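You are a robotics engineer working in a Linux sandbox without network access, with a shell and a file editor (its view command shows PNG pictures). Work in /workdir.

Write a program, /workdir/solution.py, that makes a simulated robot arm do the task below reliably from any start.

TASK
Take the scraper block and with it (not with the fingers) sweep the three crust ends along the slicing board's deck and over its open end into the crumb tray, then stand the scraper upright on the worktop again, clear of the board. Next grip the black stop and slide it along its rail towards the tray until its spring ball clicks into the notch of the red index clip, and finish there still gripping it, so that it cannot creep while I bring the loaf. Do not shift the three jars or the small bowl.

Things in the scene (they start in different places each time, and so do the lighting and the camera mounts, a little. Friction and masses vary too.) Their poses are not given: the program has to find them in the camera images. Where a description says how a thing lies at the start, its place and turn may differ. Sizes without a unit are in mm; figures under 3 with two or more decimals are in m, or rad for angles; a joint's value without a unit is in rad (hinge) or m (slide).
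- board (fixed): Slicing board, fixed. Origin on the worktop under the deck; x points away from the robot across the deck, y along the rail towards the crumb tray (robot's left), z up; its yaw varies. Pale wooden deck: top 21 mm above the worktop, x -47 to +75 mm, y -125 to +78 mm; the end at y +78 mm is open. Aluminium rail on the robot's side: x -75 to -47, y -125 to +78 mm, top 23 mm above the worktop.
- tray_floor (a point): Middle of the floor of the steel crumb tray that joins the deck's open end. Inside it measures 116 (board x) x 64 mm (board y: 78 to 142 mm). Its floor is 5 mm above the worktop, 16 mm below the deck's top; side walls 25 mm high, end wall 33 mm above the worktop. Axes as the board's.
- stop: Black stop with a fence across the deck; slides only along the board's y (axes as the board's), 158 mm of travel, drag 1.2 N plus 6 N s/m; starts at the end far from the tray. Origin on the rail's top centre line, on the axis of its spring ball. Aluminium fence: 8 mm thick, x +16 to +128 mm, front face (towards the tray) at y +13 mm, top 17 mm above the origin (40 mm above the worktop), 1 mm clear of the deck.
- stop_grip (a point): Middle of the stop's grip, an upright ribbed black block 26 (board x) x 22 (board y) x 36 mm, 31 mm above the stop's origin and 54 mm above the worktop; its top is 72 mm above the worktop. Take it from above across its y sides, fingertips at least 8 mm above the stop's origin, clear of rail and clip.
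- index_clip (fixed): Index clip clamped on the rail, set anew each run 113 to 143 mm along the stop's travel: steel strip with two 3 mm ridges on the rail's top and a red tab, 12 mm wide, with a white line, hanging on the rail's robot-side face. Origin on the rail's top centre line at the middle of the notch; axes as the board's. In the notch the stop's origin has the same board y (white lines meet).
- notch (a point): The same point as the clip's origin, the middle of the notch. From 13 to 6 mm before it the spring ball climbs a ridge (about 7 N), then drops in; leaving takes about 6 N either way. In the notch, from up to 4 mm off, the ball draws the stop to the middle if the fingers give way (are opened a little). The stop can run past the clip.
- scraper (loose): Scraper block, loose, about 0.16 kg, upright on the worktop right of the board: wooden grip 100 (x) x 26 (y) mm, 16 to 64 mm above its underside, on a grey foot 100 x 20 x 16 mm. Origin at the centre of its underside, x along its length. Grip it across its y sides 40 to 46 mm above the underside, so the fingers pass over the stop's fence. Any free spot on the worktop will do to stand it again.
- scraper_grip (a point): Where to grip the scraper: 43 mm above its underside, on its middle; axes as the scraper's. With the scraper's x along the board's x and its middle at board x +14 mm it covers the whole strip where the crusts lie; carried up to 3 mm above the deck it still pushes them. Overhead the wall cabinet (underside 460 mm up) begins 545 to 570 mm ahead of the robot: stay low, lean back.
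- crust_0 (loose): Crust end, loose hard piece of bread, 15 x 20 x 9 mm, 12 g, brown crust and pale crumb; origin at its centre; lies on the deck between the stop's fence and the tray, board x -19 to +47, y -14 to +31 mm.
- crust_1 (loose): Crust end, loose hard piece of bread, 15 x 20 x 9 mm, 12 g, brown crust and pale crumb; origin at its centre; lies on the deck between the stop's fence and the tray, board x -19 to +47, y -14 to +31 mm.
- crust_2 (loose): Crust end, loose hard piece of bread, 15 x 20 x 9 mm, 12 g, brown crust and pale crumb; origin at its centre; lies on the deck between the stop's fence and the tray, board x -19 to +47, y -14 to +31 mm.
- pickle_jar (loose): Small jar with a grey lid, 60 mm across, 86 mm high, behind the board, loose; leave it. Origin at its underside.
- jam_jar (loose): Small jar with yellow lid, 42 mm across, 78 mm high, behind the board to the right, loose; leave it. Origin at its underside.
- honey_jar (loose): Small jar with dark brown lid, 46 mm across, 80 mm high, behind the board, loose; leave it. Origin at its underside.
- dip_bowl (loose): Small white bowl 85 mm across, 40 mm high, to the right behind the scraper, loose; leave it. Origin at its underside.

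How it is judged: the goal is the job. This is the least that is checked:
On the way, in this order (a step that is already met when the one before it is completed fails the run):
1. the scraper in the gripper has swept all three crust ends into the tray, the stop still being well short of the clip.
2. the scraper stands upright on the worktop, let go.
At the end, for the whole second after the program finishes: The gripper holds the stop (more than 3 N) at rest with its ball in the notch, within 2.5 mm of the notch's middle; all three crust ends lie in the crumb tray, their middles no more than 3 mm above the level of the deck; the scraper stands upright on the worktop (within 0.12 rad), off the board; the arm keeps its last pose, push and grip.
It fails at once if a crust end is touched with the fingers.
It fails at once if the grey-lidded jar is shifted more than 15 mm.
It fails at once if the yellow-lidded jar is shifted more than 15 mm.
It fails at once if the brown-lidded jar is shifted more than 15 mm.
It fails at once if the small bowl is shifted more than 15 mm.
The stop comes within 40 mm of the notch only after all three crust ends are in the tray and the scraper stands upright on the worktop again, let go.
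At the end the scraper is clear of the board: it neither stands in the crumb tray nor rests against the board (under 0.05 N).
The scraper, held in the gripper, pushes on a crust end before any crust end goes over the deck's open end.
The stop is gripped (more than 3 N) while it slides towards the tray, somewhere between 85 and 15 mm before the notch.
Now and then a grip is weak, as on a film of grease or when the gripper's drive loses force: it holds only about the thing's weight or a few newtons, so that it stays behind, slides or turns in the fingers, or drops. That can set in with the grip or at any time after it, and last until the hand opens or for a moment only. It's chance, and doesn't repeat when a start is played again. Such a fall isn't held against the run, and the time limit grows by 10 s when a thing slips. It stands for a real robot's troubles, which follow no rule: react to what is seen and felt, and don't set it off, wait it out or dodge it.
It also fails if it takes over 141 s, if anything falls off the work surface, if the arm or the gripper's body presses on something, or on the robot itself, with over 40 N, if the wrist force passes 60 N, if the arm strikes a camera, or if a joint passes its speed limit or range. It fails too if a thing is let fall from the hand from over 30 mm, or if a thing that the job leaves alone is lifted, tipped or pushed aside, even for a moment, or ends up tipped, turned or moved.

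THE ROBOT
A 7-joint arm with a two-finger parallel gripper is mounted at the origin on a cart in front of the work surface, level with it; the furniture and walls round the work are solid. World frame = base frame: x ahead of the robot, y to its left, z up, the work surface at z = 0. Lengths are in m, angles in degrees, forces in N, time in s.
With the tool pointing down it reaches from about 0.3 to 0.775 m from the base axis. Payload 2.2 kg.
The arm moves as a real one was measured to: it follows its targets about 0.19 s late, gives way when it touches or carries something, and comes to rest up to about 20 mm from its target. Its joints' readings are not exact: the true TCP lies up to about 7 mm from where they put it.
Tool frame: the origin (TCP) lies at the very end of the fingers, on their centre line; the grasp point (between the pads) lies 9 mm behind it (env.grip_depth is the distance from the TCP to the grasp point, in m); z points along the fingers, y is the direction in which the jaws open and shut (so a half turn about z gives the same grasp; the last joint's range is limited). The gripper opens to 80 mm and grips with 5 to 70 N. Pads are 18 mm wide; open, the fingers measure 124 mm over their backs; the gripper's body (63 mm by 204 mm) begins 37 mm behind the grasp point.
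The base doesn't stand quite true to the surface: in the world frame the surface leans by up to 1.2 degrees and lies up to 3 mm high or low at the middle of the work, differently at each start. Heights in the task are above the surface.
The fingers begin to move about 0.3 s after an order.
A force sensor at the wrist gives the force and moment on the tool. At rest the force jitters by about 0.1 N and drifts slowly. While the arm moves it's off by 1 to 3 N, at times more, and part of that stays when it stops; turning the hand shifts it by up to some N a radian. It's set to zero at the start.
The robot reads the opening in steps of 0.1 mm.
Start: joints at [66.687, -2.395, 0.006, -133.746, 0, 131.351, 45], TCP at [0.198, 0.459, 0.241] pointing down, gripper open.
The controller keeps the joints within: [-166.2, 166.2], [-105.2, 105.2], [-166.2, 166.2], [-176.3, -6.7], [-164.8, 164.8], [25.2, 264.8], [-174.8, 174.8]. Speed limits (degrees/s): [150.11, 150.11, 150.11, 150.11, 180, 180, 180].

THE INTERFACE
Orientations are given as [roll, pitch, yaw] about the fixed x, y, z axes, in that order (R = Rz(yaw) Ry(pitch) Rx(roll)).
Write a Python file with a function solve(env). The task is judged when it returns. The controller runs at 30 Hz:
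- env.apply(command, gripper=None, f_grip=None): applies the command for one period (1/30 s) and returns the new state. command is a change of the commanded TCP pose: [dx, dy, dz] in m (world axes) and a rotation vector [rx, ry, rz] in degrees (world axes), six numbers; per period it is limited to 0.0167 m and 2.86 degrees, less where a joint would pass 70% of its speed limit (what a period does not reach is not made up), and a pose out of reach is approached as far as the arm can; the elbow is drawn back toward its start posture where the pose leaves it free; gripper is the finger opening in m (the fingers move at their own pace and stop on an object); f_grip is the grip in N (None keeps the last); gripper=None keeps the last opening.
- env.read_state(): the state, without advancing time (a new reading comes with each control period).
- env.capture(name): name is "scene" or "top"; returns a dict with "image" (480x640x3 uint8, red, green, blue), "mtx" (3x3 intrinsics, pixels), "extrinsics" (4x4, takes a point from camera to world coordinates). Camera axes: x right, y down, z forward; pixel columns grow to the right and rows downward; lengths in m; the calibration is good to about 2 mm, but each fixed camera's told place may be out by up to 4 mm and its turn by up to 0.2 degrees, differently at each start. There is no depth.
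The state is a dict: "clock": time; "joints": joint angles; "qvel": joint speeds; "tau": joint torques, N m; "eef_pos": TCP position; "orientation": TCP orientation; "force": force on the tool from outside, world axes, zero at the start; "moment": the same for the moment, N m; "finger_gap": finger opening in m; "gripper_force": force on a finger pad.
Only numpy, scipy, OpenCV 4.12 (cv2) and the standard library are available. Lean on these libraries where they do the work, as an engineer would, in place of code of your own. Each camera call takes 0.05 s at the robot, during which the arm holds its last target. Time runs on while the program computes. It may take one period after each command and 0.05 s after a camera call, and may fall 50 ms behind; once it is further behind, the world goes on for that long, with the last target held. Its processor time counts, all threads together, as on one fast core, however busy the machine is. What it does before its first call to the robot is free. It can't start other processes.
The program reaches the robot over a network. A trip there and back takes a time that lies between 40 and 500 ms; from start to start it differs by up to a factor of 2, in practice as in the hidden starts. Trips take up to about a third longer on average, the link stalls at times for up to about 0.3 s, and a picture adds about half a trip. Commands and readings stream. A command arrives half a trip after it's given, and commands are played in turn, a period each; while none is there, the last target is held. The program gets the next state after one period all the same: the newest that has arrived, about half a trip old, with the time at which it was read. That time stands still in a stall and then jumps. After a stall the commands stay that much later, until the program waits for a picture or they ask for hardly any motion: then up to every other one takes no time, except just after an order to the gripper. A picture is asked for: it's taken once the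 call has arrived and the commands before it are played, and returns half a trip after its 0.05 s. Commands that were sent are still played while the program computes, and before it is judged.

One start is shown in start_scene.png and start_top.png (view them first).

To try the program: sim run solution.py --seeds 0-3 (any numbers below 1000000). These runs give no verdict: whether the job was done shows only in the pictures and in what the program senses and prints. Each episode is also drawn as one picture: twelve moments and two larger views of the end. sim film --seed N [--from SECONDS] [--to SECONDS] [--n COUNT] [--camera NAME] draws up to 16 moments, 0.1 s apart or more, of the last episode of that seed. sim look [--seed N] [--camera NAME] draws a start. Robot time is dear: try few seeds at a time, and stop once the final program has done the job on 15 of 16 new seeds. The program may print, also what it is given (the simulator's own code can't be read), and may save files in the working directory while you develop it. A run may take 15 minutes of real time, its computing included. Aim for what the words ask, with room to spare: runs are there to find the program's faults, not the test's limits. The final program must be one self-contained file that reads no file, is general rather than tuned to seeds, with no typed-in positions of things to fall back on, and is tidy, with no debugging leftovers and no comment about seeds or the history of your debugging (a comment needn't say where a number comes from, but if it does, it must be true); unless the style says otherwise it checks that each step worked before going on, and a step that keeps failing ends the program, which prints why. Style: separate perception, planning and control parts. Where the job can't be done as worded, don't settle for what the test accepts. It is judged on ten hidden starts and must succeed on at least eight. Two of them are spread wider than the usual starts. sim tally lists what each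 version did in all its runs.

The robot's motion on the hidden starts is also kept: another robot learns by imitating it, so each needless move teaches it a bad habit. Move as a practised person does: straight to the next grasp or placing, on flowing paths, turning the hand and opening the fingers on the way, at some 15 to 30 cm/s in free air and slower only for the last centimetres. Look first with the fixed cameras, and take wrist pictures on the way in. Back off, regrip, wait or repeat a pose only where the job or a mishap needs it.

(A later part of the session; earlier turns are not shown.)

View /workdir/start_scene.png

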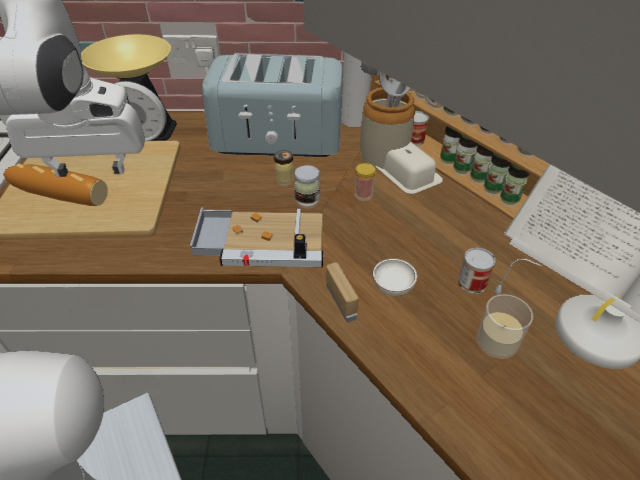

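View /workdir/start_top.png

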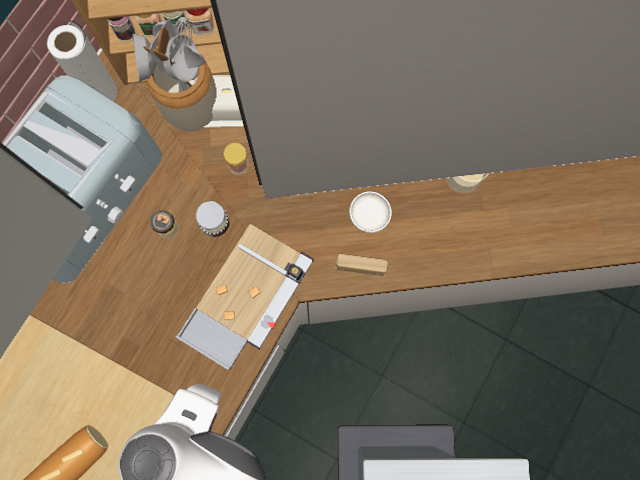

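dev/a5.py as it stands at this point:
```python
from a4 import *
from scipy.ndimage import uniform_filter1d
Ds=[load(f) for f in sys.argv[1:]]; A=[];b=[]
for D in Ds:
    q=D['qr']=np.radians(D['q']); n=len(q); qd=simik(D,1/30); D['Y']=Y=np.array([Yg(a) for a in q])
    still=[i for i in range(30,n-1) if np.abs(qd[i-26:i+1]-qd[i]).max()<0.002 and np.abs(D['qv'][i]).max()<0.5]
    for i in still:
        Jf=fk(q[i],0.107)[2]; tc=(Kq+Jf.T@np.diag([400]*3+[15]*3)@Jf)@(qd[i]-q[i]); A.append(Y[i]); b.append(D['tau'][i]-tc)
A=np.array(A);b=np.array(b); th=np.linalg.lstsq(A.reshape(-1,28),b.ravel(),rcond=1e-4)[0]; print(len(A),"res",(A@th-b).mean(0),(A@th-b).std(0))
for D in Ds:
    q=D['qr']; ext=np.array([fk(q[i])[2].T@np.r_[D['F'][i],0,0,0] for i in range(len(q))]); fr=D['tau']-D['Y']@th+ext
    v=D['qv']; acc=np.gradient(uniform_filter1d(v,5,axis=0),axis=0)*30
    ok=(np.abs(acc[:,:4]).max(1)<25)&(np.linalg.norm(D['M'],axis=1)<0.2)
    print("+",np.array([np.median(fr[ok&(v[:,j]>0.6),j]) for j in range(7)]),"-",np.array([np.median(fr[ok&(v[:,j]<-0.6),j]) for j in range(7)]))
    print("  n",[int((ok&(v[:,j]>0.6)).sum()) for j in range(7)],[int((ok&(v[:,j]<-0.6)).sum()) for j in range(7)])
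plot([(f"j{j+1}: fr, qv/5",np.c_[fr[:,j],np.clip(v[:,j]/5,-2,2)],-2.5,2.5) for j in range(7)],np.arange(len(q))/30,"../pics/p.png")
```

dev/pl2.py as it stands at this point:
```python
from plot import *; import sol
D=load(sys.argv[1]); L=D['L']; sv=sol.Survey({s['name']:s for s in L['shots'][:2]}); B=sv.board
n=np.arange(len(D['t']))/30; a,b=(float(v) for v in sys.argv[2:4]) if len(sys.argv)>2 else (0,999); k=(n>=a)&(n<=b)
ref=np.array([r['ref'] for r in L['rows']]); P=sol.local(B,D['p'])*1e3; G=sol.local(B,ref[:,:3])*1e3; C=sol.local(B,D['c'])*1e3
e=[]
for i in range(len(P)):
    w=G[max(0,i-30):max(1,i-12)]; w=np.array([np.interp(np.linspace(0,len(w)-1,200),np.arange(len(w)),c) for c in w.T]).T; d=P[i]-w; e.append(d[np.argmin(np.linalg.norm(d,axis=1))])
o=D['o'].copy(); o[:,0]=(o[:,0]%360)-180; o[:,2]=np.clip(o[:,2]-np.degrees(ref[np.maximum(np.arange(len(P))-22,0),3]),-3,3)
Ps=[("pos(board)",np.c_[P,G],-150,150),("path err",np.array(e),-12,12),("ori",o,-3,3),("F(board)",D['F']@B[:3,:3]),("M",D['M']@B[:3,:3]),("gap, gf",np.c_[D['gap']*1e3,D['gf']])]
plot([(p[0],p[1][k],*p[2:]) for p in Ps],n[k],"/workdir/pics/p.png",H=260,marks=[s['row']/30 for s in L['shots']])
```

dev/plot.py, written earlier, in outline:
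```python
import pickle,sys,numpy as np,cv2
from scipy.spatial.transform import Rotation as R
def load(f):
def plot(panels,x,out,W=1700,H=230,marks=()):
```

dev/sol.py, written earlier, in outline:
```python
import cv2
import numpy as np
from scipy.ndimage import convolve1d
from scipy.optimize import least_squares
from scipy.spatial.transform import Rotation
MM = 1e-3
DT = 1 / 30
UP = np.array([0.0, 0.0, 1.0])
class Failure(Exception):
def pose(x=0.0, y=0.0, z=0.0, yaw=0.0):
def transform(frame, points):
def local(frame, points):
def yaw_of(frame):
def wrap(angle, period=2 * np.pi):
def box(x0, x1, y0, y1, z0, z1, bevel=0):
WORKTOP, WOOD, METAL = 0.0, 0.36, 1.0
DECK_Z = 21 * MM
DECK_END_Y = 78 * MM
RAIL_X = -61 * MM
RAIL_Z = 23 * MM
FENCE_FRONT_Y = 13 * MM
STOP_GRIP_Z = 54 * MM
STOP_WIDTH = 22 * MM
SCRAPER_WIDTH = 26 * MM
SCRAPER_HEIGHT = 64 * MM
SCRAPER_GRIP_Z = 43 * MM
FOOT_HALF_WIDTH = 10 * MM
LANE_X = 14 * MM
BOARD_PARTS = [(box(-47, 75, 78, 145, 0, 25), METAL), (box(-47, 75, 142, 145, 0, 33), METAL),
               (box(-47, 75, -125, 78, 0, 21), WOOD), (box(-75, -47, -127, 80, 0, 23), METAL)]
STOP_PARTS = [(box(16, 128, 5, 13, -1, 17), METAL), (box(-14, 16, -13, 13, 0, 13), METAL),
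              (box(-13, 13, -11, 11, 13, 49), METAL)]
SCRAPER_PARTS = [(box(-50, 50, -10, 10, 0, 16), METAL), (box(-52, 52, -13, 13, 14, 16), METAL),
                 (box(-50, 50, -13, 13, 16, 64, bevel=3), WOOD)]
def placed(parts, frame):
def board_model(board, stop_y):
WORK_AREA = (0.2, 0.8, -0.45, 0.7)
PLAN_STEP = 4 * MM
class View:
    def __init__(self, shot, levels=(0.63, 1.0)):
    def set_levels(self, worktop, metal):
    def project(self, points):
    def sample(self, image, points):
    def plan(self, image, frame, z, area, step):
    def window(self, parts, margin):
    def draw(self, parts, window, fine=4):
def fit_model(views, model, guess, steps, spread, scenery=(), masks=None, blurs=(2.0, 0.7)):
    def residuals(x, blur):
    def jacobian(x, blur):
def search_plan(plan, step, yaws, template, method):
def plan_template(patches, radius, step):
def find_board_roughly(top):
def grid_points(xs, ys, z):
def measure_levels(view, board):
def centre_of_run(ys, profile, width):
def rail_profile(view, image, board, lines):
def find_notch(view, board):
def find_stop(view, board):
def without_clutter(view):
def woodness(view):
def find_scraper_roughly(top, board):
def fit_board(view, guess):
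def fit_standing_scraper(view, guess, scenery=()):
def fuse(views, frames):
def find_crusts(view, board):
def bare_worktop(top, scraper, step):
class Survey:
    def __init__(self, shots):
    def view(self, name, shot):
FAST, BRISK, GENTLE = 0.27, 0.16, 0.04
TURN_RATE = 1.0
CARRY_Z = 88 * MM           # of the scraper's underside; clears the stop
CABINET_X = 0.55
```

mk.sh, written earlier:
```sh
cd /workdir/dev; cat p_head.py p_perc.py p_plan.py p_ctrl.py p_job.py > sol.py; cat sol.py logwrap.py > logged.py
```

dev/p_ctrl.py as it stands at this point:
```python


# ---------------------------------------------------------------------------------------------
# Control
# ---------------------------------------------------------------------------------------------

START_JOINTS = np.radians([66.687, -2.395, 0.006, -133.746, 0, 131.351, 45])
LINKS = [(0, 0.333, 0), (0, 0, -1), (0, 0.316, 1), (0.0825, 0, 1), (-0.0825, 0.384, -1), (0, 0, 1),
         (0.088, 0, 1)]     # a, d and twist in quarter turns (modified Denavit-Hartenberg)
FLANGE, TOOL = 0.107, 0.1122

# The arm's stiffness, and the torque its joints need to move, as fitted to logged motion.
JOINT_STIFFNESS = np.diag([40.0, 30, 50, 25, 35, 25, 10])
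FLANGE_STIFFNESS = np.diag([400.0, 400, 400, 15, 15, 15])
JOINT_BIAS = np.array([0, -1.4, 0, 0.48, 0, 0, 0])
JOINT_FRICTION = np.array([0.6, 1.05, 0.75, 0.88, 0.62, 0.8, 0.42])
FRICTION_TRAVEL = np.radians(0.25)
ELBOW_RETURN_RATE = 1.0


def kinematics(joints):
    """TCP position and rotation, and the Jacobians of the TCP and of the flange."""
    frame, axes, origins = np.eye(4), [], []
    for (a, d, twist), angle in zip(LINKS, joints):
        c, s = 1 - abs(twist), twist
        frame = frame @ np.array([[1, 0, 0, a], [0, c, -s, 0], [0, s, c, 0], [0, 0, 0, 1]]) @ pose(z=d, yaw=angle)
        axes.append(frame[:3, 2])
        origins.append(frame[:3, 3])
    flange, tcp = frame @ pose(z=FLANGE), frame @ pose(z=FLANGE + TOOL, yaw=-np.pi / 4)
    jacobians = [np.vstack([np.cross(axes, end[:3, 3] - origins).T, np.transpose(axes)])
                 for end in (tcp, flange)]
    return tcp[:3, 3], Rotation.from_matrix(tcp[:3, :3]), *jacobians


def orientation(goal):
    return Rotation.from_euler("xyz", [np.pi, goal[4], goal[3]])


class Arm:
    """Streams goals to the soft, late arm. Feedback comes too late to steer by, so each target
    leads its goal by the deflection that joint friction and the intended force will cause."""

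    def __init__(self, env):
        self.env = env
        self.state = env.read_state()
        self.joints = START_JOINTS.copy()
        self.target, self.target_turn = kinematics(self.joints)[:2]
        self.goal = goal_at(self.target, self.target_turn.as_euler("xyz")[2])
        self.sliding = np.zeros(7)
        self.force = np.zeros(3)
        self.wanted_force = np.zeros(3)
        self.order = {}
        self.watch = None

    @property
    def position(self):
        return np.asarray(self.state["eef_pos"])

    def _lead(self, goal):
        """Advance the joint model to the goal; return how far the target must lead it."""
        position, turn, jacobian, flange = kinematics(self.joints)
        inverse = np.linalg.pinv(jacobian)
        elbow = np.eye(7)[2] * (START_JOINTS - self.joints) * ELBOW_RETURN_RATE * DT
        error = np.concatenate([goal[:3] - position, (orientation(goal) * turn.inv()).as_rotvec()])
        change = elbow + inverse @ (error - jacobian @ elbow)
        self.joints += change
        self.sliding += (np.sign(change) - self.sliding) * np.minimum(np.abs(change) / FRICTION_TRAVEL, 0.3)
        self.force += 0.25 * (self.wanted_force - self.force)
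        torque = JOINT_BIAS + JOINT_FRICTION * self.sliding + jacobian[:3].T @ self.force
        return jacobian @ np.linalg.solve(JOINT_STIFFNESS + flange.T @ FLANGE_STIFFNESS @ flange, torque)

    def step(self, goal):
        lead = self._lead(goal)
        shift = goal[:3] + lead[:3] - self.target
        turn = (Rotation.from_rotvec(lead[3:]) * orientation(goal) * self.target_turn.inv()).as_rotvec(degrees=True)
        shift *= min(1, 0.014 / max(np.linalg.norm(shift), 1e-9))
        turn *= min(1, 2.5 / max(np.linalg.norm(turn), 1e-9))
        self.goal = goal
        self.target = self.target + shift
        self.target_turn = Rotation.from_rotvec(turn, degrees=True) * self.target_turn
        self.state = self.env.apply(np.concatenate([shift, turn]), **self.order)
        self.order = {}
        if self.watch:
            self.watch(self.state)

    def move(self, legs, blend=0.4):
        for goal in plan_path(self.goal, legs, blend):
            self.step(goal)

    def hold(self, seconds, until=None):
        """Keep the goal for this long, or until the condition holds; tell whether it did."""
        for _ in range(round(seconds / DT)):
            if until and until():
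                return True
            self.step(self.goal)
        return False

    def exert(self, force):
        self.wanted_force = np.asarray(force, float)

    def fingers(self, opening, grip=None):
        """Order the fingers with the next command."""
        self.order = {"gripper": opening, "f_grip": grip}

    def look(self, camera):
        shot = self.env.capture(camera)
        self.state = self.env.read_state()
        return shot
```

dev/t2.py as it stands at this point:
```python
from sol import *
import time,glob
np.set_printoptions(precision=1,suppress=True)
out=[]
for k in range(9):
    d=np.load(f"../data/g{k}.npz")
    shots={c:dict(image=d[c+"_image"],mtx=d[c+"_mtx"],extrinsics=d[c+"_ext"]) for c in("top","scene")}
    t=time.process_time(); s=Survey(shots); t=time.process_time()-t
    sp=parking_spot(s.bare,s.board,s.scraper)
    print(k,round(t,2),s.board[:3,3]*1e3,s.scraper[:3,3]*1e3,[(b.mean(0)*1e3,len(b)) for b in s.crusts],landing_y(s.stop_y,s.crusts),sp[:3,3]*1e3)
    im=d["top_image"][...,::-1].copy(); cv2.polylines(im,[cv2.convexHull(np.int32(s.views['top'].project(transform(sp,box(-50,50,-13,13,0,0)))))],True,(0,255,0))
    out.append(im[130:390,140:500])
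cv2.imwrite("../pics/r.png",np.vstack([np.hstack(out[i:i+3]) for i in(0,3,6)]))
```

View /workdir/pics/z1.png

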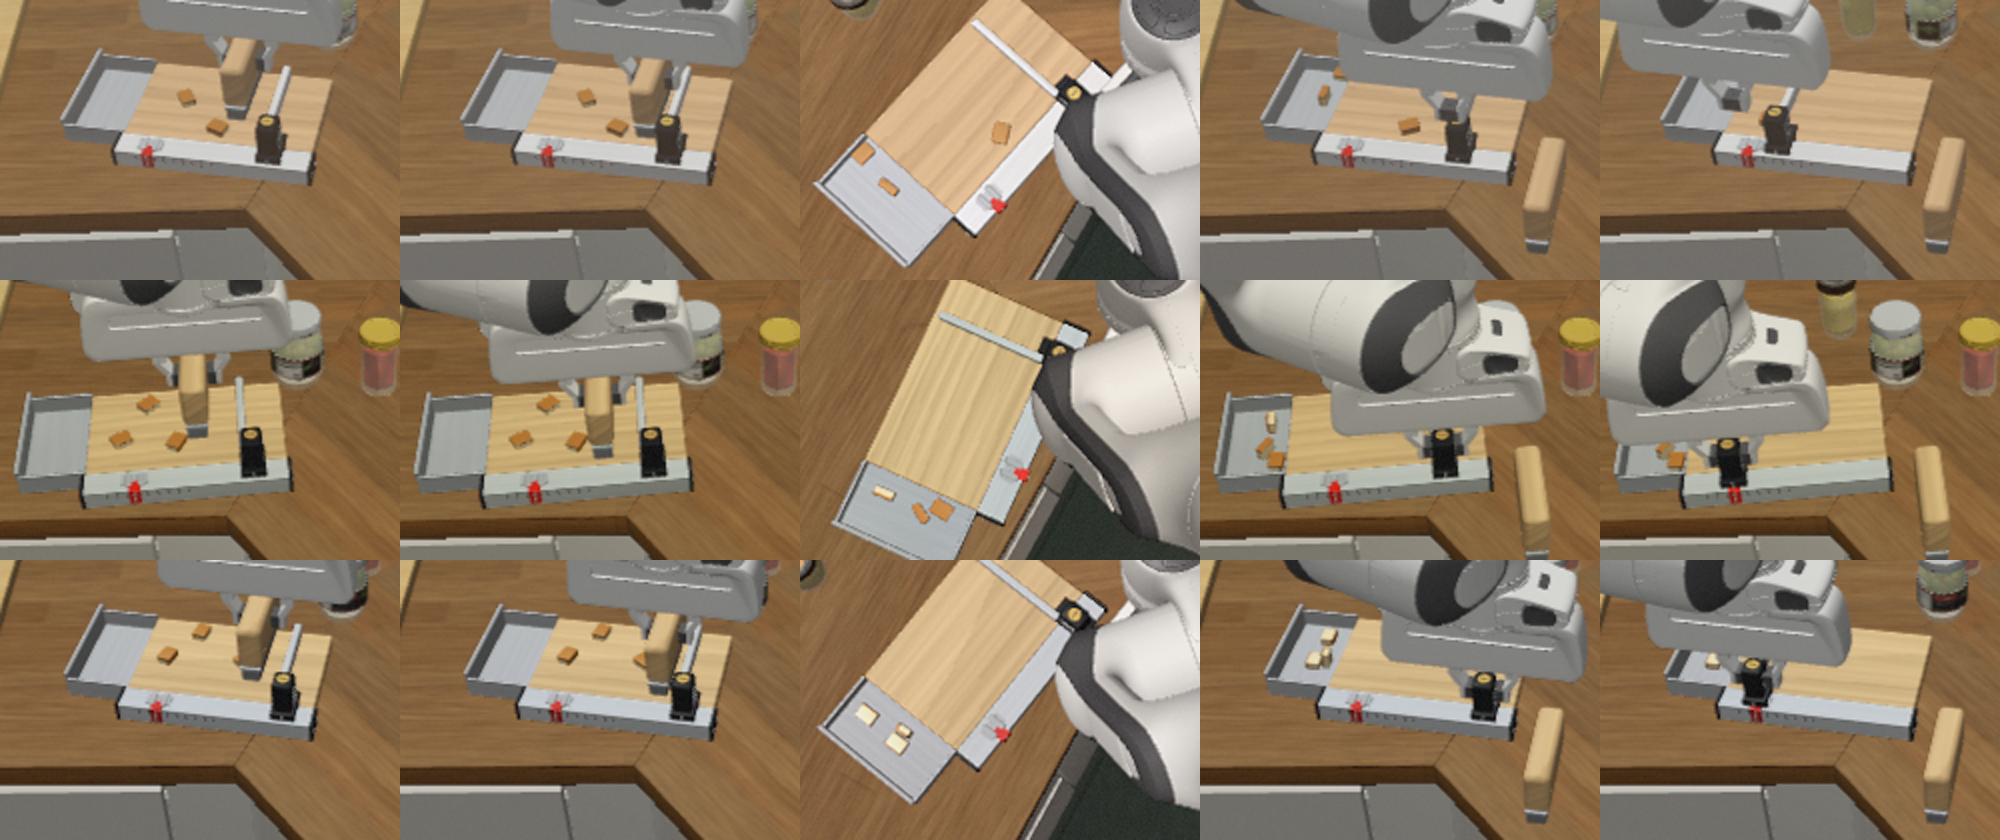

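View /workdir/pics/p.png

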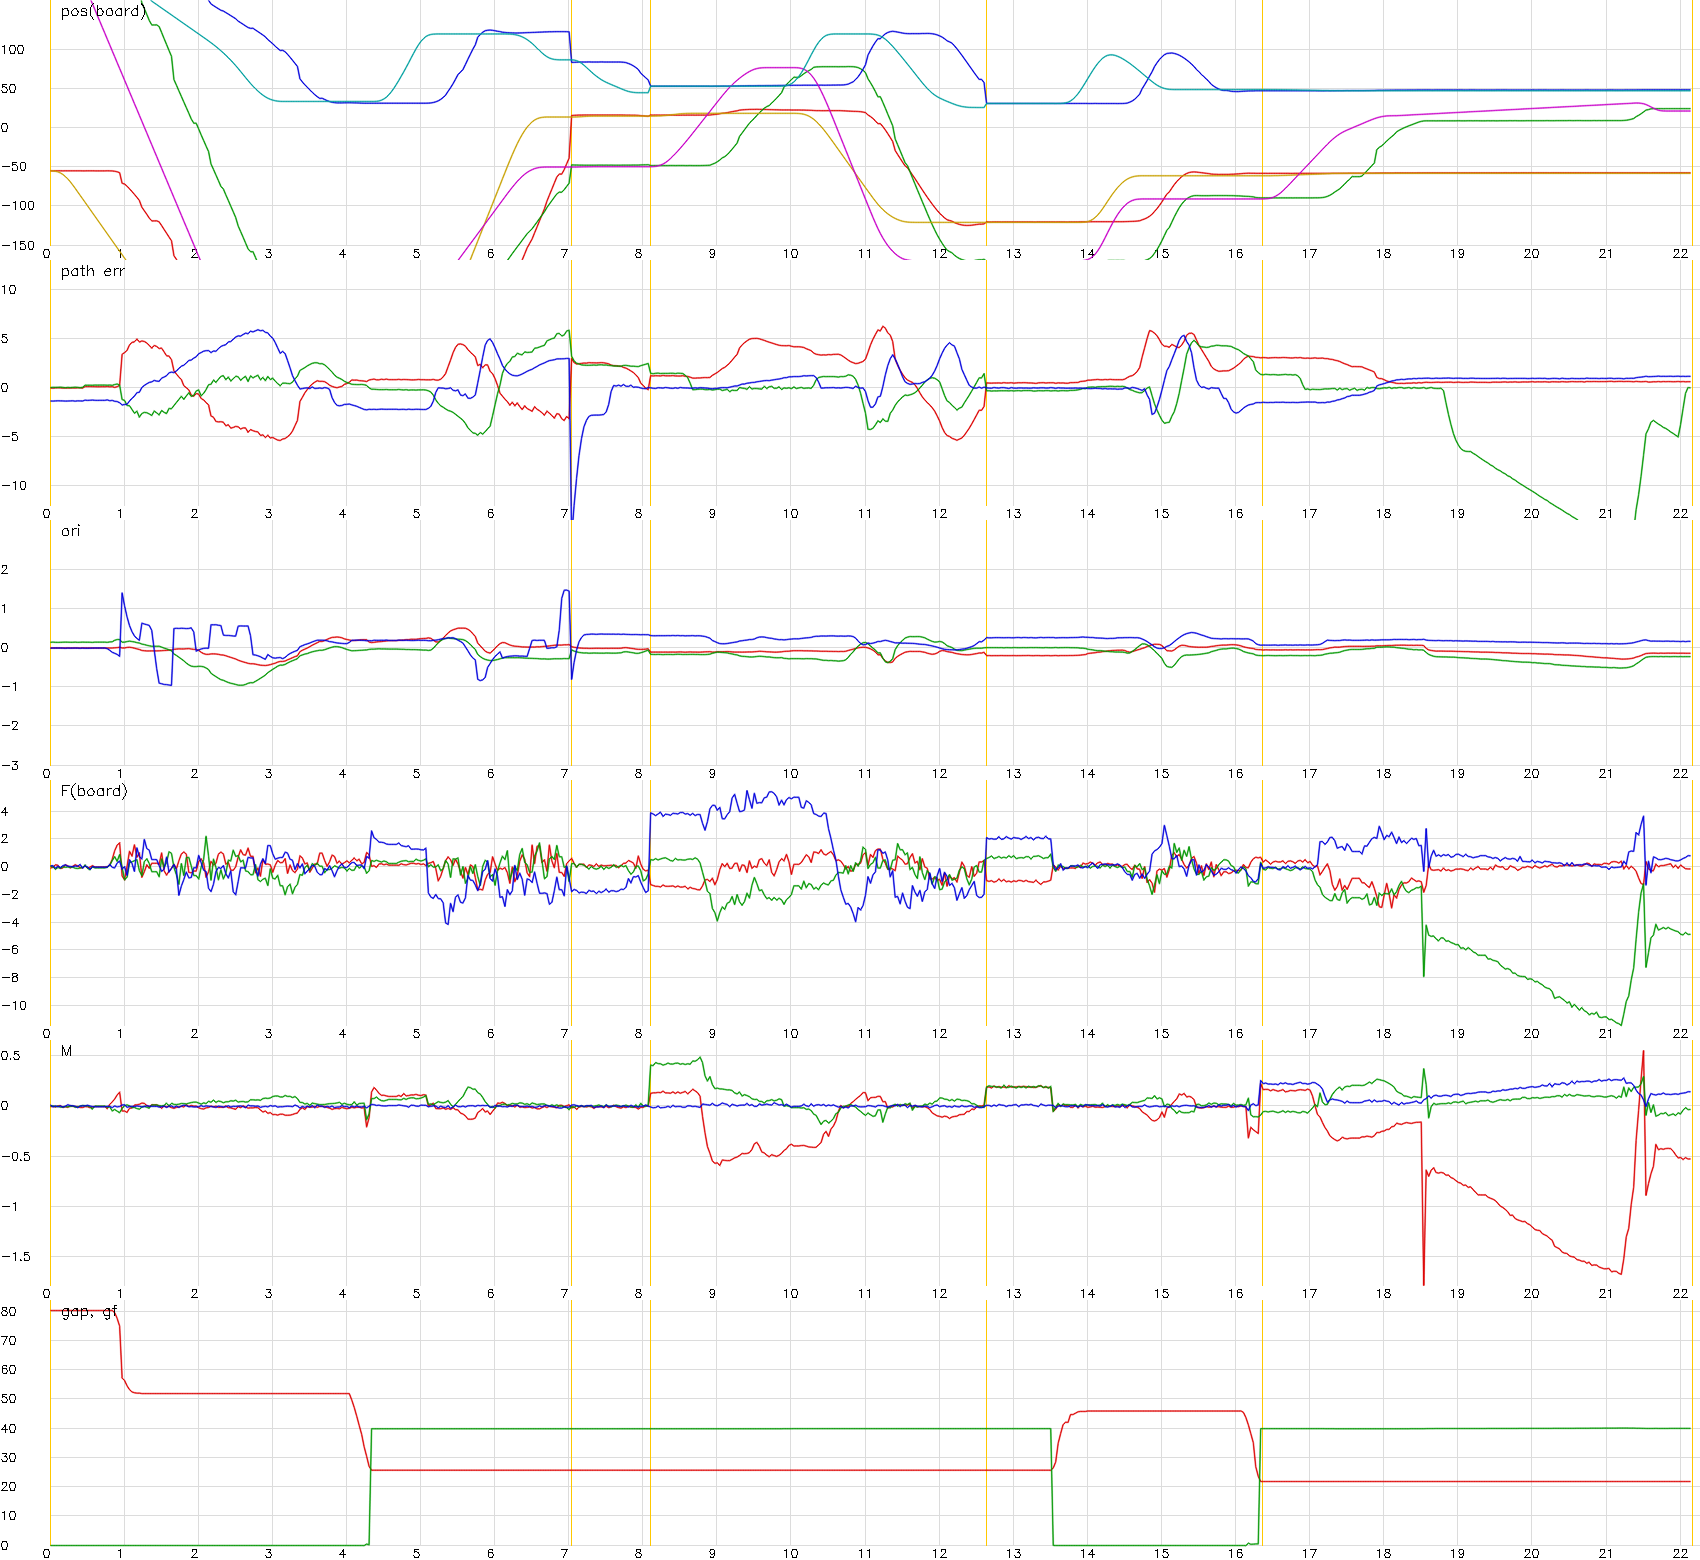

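```bash
cd /workdir/dev; python3 a5.py ../data/r664c7d1e.pkl ../data/r2e3ef651.pkl ../data/ra323f307.pkl; cp ../pics/p.png ../pics/p2.png; python3 pl2.py ../data/ra323f307.pkl
```

View /workdir/pics/p.png

View /workdir/pics/p2.png

```text
9 res [ 0.525 -0.     0.    -0.    -0.     0.    -0.   ] [0.066 0.006 0.027 0.004 0.011 0.004 0.003]
+ [-0.069 -0.065  4.774 -0.39   3.712  0.422  0.446] - [-1.144 -1.914 -0.988 -0.276  1.893 -1.673 -0.453]
  n [26, 35, 62, 32, 22, 38, 57] [59, 13, 12, 21, 48, 14, 26]
+ [ 0.152 -0.324  6.063  1.531  2.582  0.854  0.441] - [-0.767 -0.082 -1.22   0.81   2.045 -1.243 -0.445]
  n [18, 37, 58, 33, 15, 49, 48] [81, 22, 24, 24, 57, 10, 28]
+ [-0.389 -0.155  5.272  1.267  2.935  0.498  0.43 ] - [-1.312 -2.528 -0.985 -0.643  1.771 -1.479 -0.448]
  n [26, 48, 40, 43, 16, 57, 36] [57, 18, 22, 29, 20, 14, 24]
```

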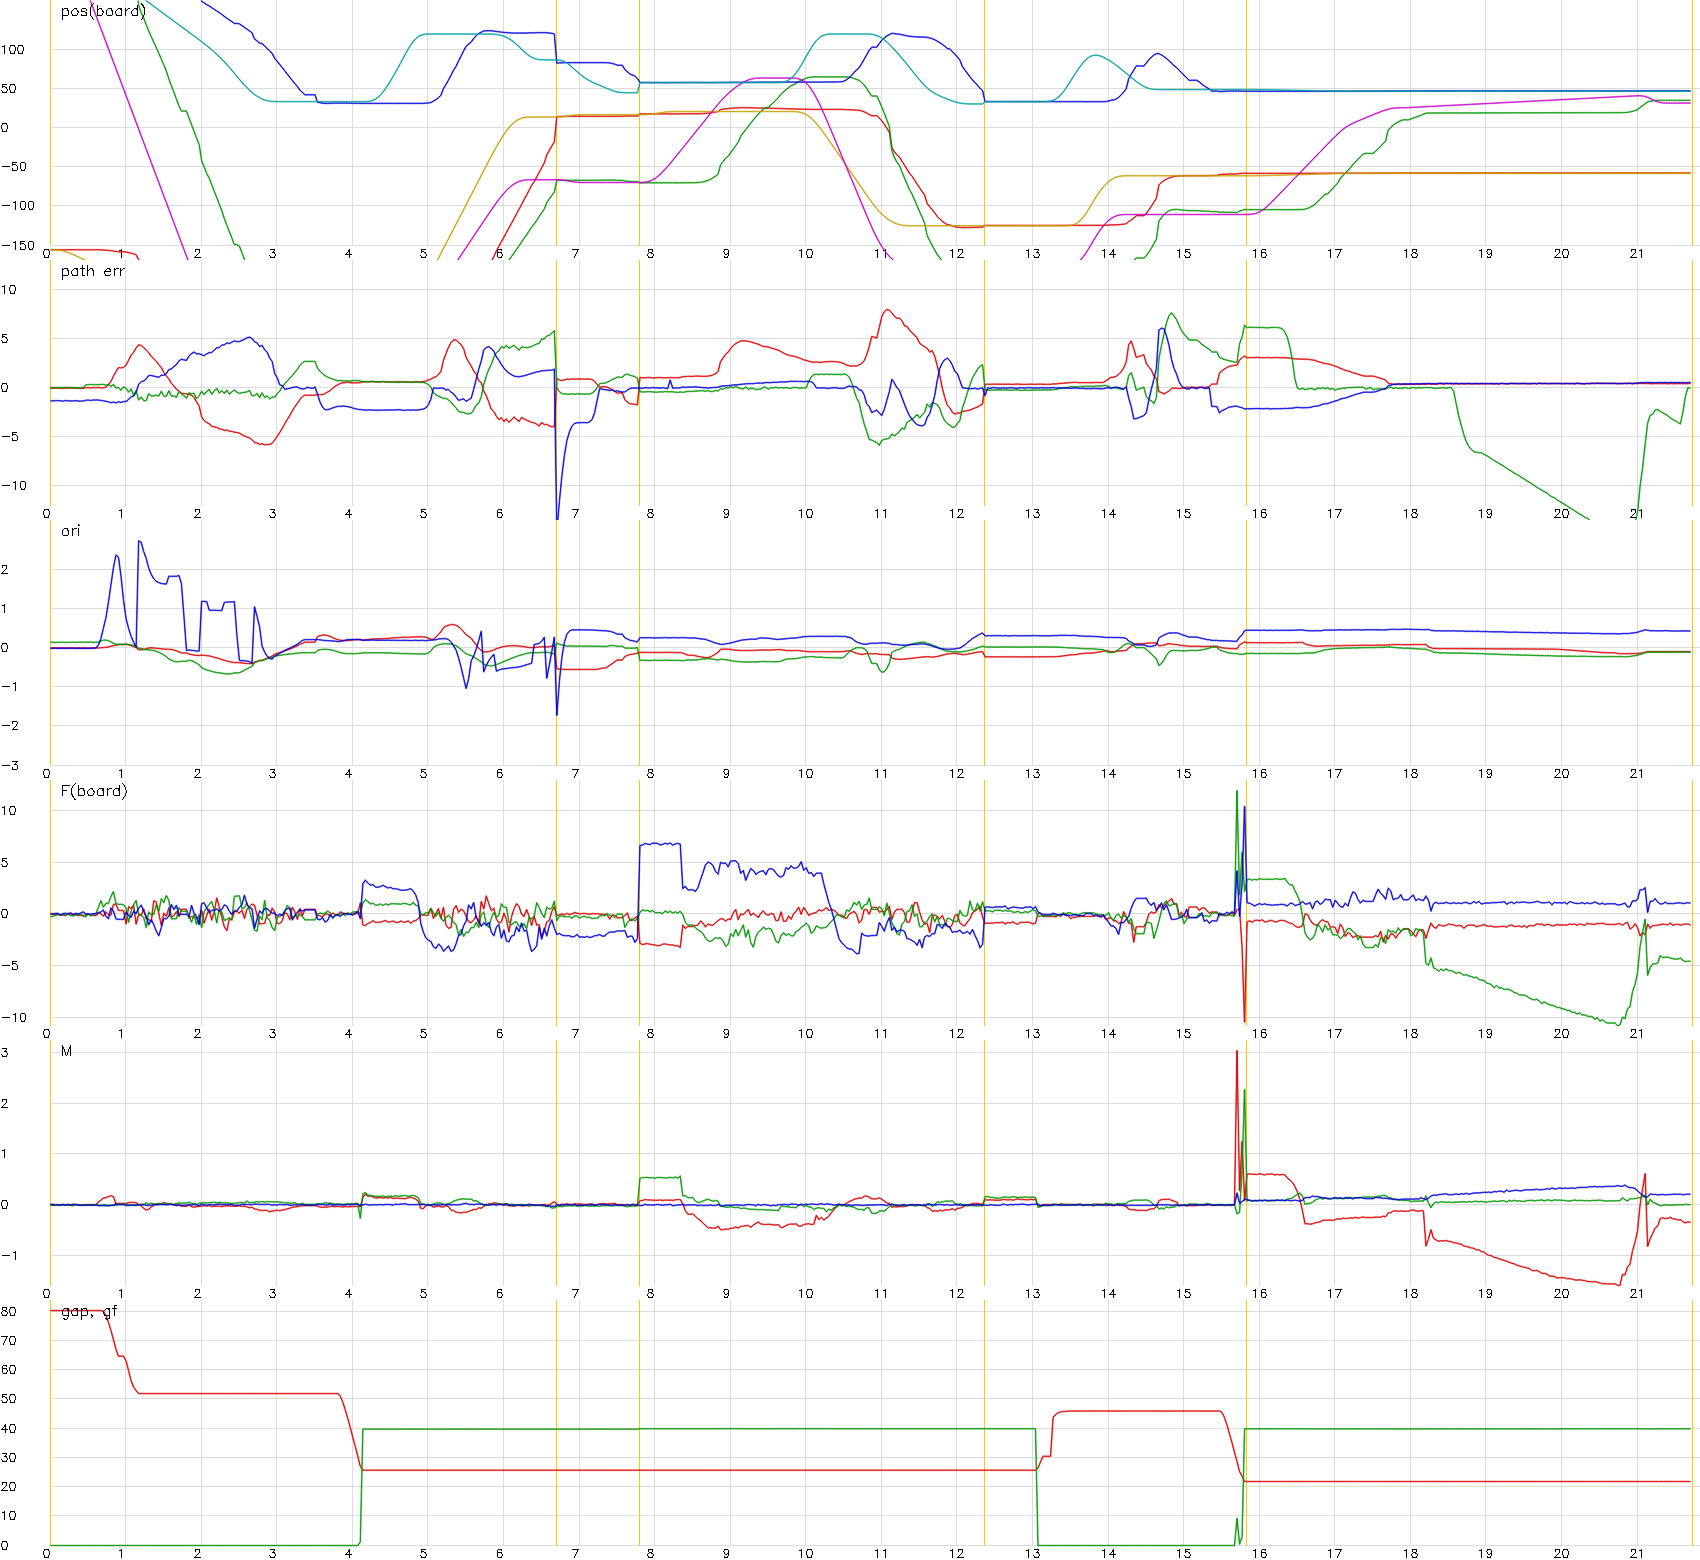

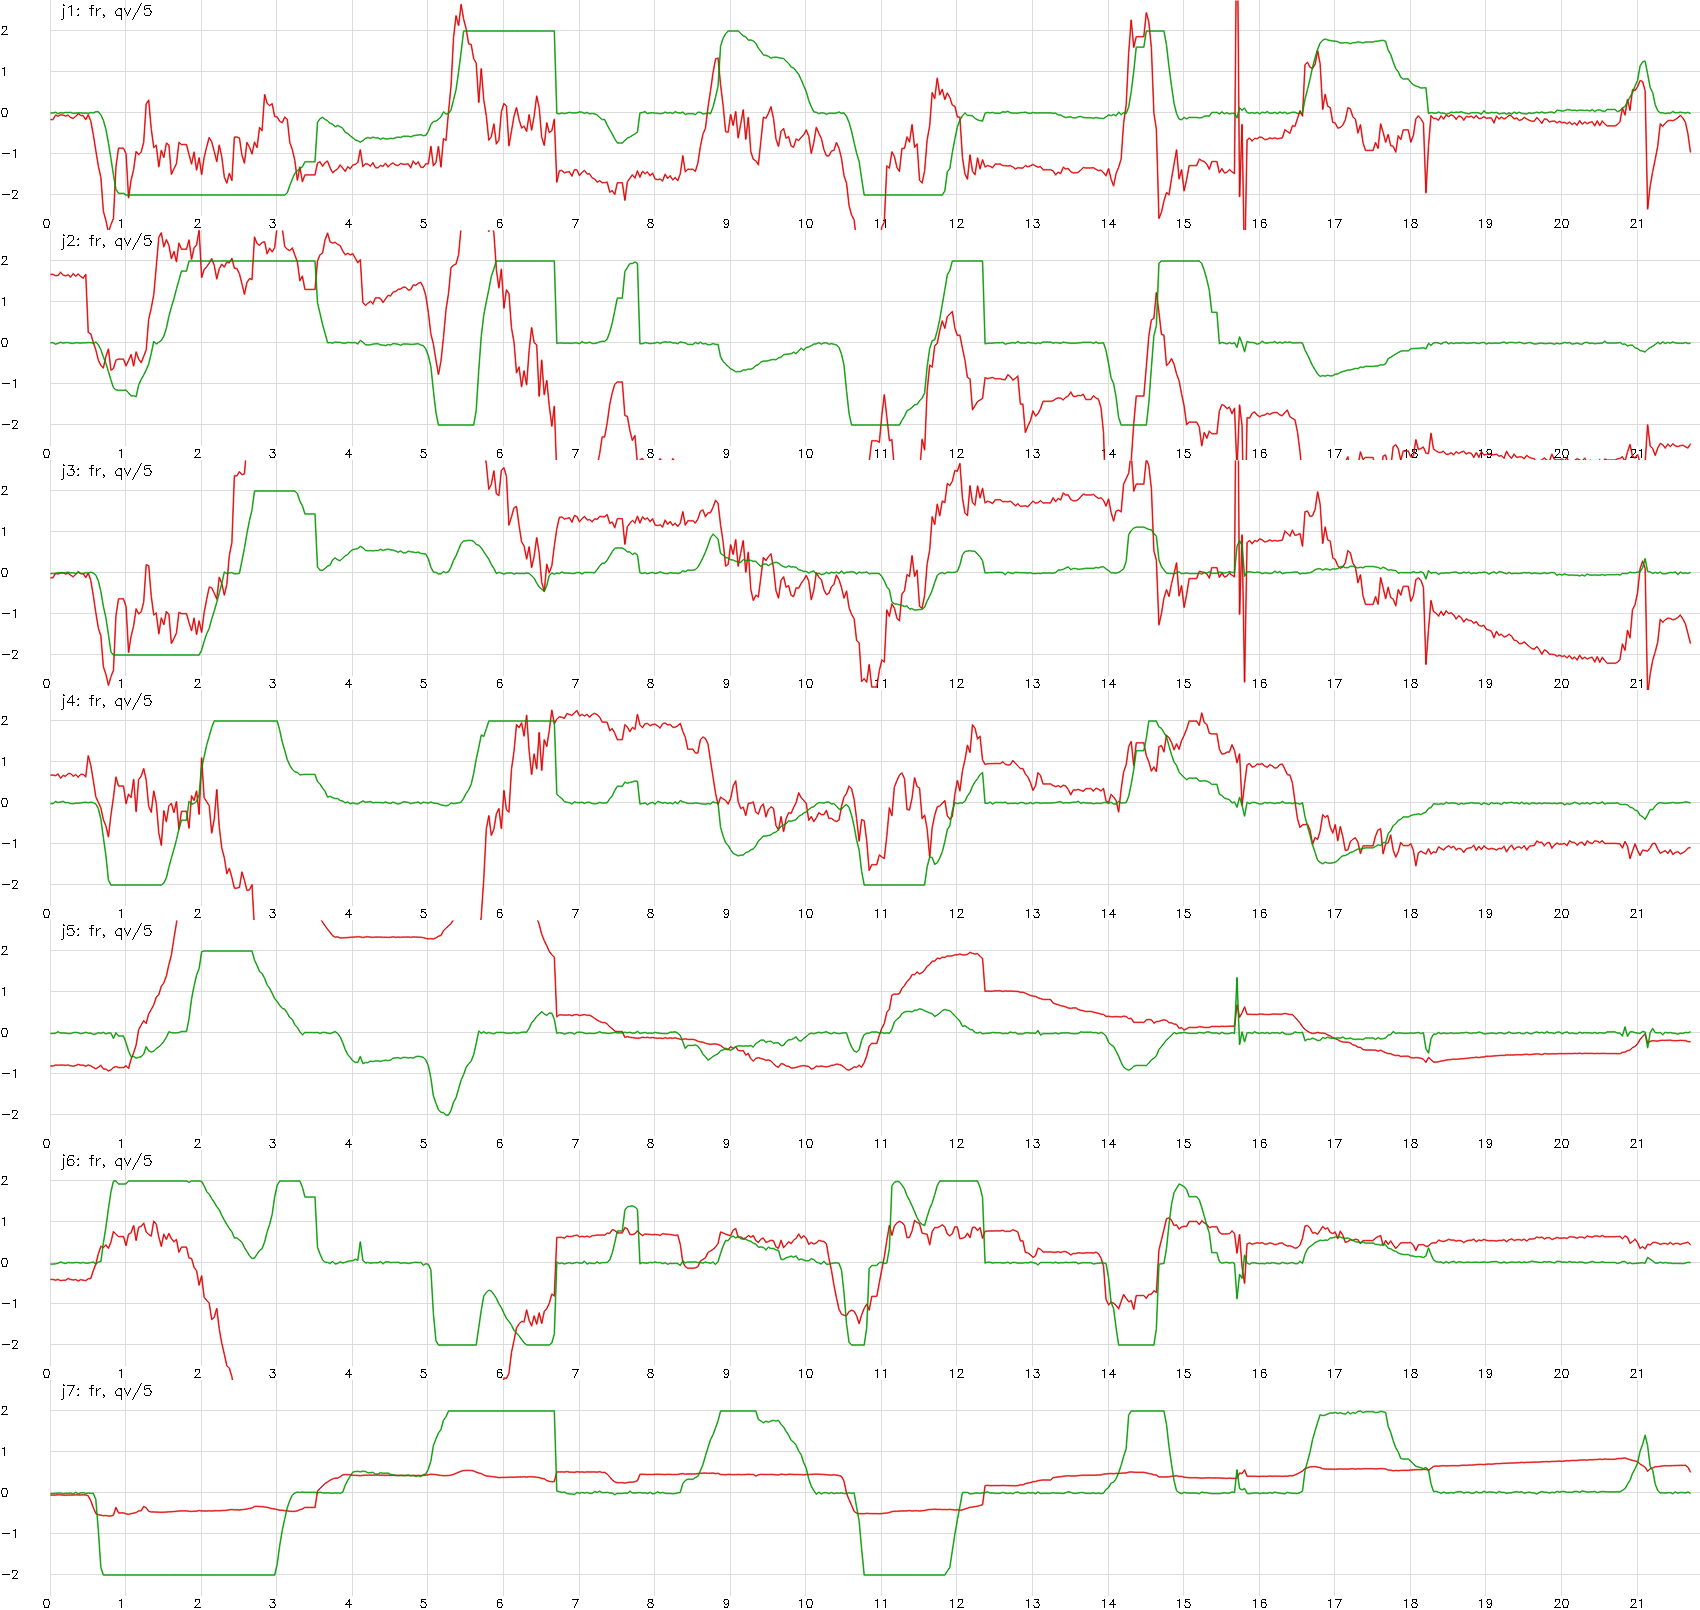

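```bash
cd /workdir/dev; python3 - <<'E'
s=open('p_ctrl.py').read()
s=s.replace("FRICTION_TRAVEL =","JOINT_DRAG = np.array([0, 0, 0, 0, 0, 0, 0.0])\nFRICTION_TRAVEL =")
s=s.replace("torque = JOINT_BIAS + JOINT_FRICTION * self.sliding + jacobian[:3].T @ self.force","torque = (JOINT_BIAS + JOINT_FRICTION * self.sliding + JOINT_DRAG * change / DT\n                  + jacobian[:3].T @ self.force)")
open('p_ctrl.py','w').write(s)
E
sh mk.sh; cat > a6.py <<'E'
from plot import *; import sol
np.set_printoptions(precision=2,suppress=True,linewidth=170)
class E:
    def read_state(s): return {}
    def apply(s,*a,**k): return {}
A=[];b=[];tag=[]
for f in sys.argv[1:]:
    D=load(f); L=D['L']; ref=np.array([r['ref'] for r in L['rows']]); arm=sol.Arm(E()); Q=[];S=[];V=[];C=[]
    for g in ref:
        q=arm.joints.copy(); arm._lead(g); _,_,J,Jf=sol.kinematics(q); C.append(J@np.linalg.inv(sol.JOINT_STIFFNESS+Jf.T@sol.FLANGE_STIFFNESS@Jf)); S.append(arm.sliding.copy()); V.append((arm.joints-q)*30)
    from scipy.ndimage import uniform_filter1d as uf
    S=uf(np.array(S),5,axis=0);V=uf(np.array(V),5,axis=0); Ac=np.gradient(V,axis=0)*30; G=uf(ref[:,:3],5,axis=0); vel=np.gradient(G,axis=0)*30
    caps=[s['row'] for s in L['shots']]
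    for i in range(30,len(ref)):
        held=D['gf'][i]>5
        if held and (D['gap'][i]<0.024 or D['F'][i,2]>0): continue
        if np.linalg.norm(D['F'][i])>4.5: continue
        c=max([c for c in caps if c<=i]); lo,hi=(i-30,i-12) if i-c>30 else (max(i-30,c-1),max(i-12,c))
        w=np.arange(max(lo,0),hi); j=w[np.argmin(np.linalg.norm(G[w]-D['p'][i],axis=1))]
        e=D['p'][i]-G[j]; v=vel[j]; Pm=np.eye(3)
        if np.linalg.norm(v)>0.004: u=v/np.linalg.norm(v); Pm-=np.outer(u,u)
        if np.linalg.norm(e)>0.012: continue
        Cj=C[j]; M=np.hstack([Cj,Cj*S[j],Cj*V[j],Cj*Ac[j]])
        wt=1 if np.linalg.norm(v)>0.1 else 1.5
        A.append(wt*Pm@M[:3]); b.append(wt*Pm@e)
        rp=(R.from_euler('xyz',D['o'][i],degrees=True)*sol.orientation(ref[j]).inv()).as_rotvec()
        A.append(M[3:6]*[[.15],[.15],[0.05*(np.linalg.norm(v)<0.004)]]); b.append(rp*[.15,.15,0.05*(np.linalg.norm(v)<0.004)])
A=np.vstack(A)*1e3;b=np.concatenate(b)*1e3
for n in (14,21,28):
    lam=np.r_[[12]*14,[2]*7,[15]*7][:n]; x=np.linalg.lstsq(np.vstack([A[:,:n],np.diag(lam)]),np.r_[-b,np.zeros(n)],rcond=None)[0]
    print(n,b.std(),(b+A[:,:n]@x).std()); print(x.reshape(-1,7))
E
python3 a6.py ../data/r664c7d1e.pkl ../data/r2e3ef651.pkl ../data/ra323f307.pkl
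cat >> p_perc.py <<'E'


def fit_held_scraper(view, guess, scenery):
    """Position of the scraper in the hand, at the height and yaw of the guess. The scene camera
    sees it end on, so only the near end of its foot is matched, well clear of the fingers."""
    side = np.sign(local(guess, view.centre)[0])
    near_end = view.project(transform(guess, box(42 * side, 66 * side, -20, 20, -4, 22)))
    mask = cv2.fillConvexPoly(np.zeros(view.pale.shape, np.uint8), cv2.convexHull(np.int32(near_end)), 1)
    shift = fit_model([view], lambda p: placed(SCRAPER_PARTS, guess @ pose(*p)), [0, 0], [MM, MM],
                      [0.02, 0.02], scenery, [mask > 0], blurs=(3.0, 0.7))
    return guess @ pose(*shift)
E
sh mk.sh; cat > t3.py <<'E'
from sol import *; import pickle,sys
np.set_printoptions(precision=1,suppress=True); out=[]
for f in sys.argv[1:]:
    L=pickle.load(open(f,'rb')); sv=Survey({s['name']:s for s in L['shots'][:2]}); Bs=sv.board_in['scene']; zl=local(sv.board,L['shots'][3]['state']['eef_pos'])[2]; row=[]
    for s in L['shots'][2:4]:
        v=sv.view('scene',s); h=local(sv.board,s['state']['eef_pos']); g=Bs@pose(h[0],h[1],h[2]-zl+DECK_Z); sc=board_model(Bs,sv.stop_y)
        T=fit_held_scraper(v,g,sc); print(f,h*1e3,(local(Bs,T[:3,3])-h)[:2]*1e3)
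        w=v.window(placed(SCRAPER_PARTS,g),12)
        row+=[cv2.resize(a,(300,400),interpolation=cv2.INTER_NEAREST) for a in (np.uint8(v.rgb[w].mean(2)),np.uint8(np.clip(v.pale[w],0,1)*255),np.uint8(v.draw(sc+placed(SCRAPER_PARTS,T),w)*255))]
    out.append(np.hstack(row))
cv2.imwrite("../pics/r.png",np.vstack(out))
E
python3 t3.py ../data/r664c7d1e.pkl ../data/r2e3ef651.pkl ../data/ra323f307.pkl
```

View /workdir/pics/r.png

```text
14 2.0671467576829126 1.4058603183995304
[[-0.44  0.08  0.06 -0.27  0.32  0.02  0.4 ]
 [-1.14  0.35 -0.97  0.37  0.2  -0.15 -0.64]]
21 2.0671467576829126 1.0221017057200474
[[-0.72  0.07  0.16 -0.24  0.1  -0.02  0.22]
 [-0.84 -0.28 -0.67  0.23  0.21 -0.03 -0.34]
 [ 0.35  5.13  1.86  1.89 -1.76 -0.12  0.85]]
28 2.0671467576829126 0.9438064280181274
[[-0.76  0.01  0.07 -0.21  0.09 -0.02  0.16]
 [-0.85 -0.26 -0.48  0.21  0.24 -0.02 -0.28]
 [ 0.53  5.12  0.72  1.95 -1.76 -0.09  0.71]
 [ 0.47  0.15  0.5  -0.32 -0.08 -0.21  0.32]]
../data/r664c7d1e.pkl [ 15.4 -53.1  83.9] [-2.2  5.6]
../data/r664c7d1e.pkl [ 16.1 -57.8  56.8] [-39.6 -31.7]
../data/r2e3ef651.pkl [ 15.6 -47.1  83.4] [-4.5  6. ]
../data/r2e3ef651.pkl [ 16.4 -47.9  53.3] [-4.   5.6]
../data/ra323f307.pkl [ 14.  -66.6  82.6] [-4.6  7.8]
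../data/ra323f307.pkl [ 18.  -70.   57.9] [-3.8 -6.5]
```

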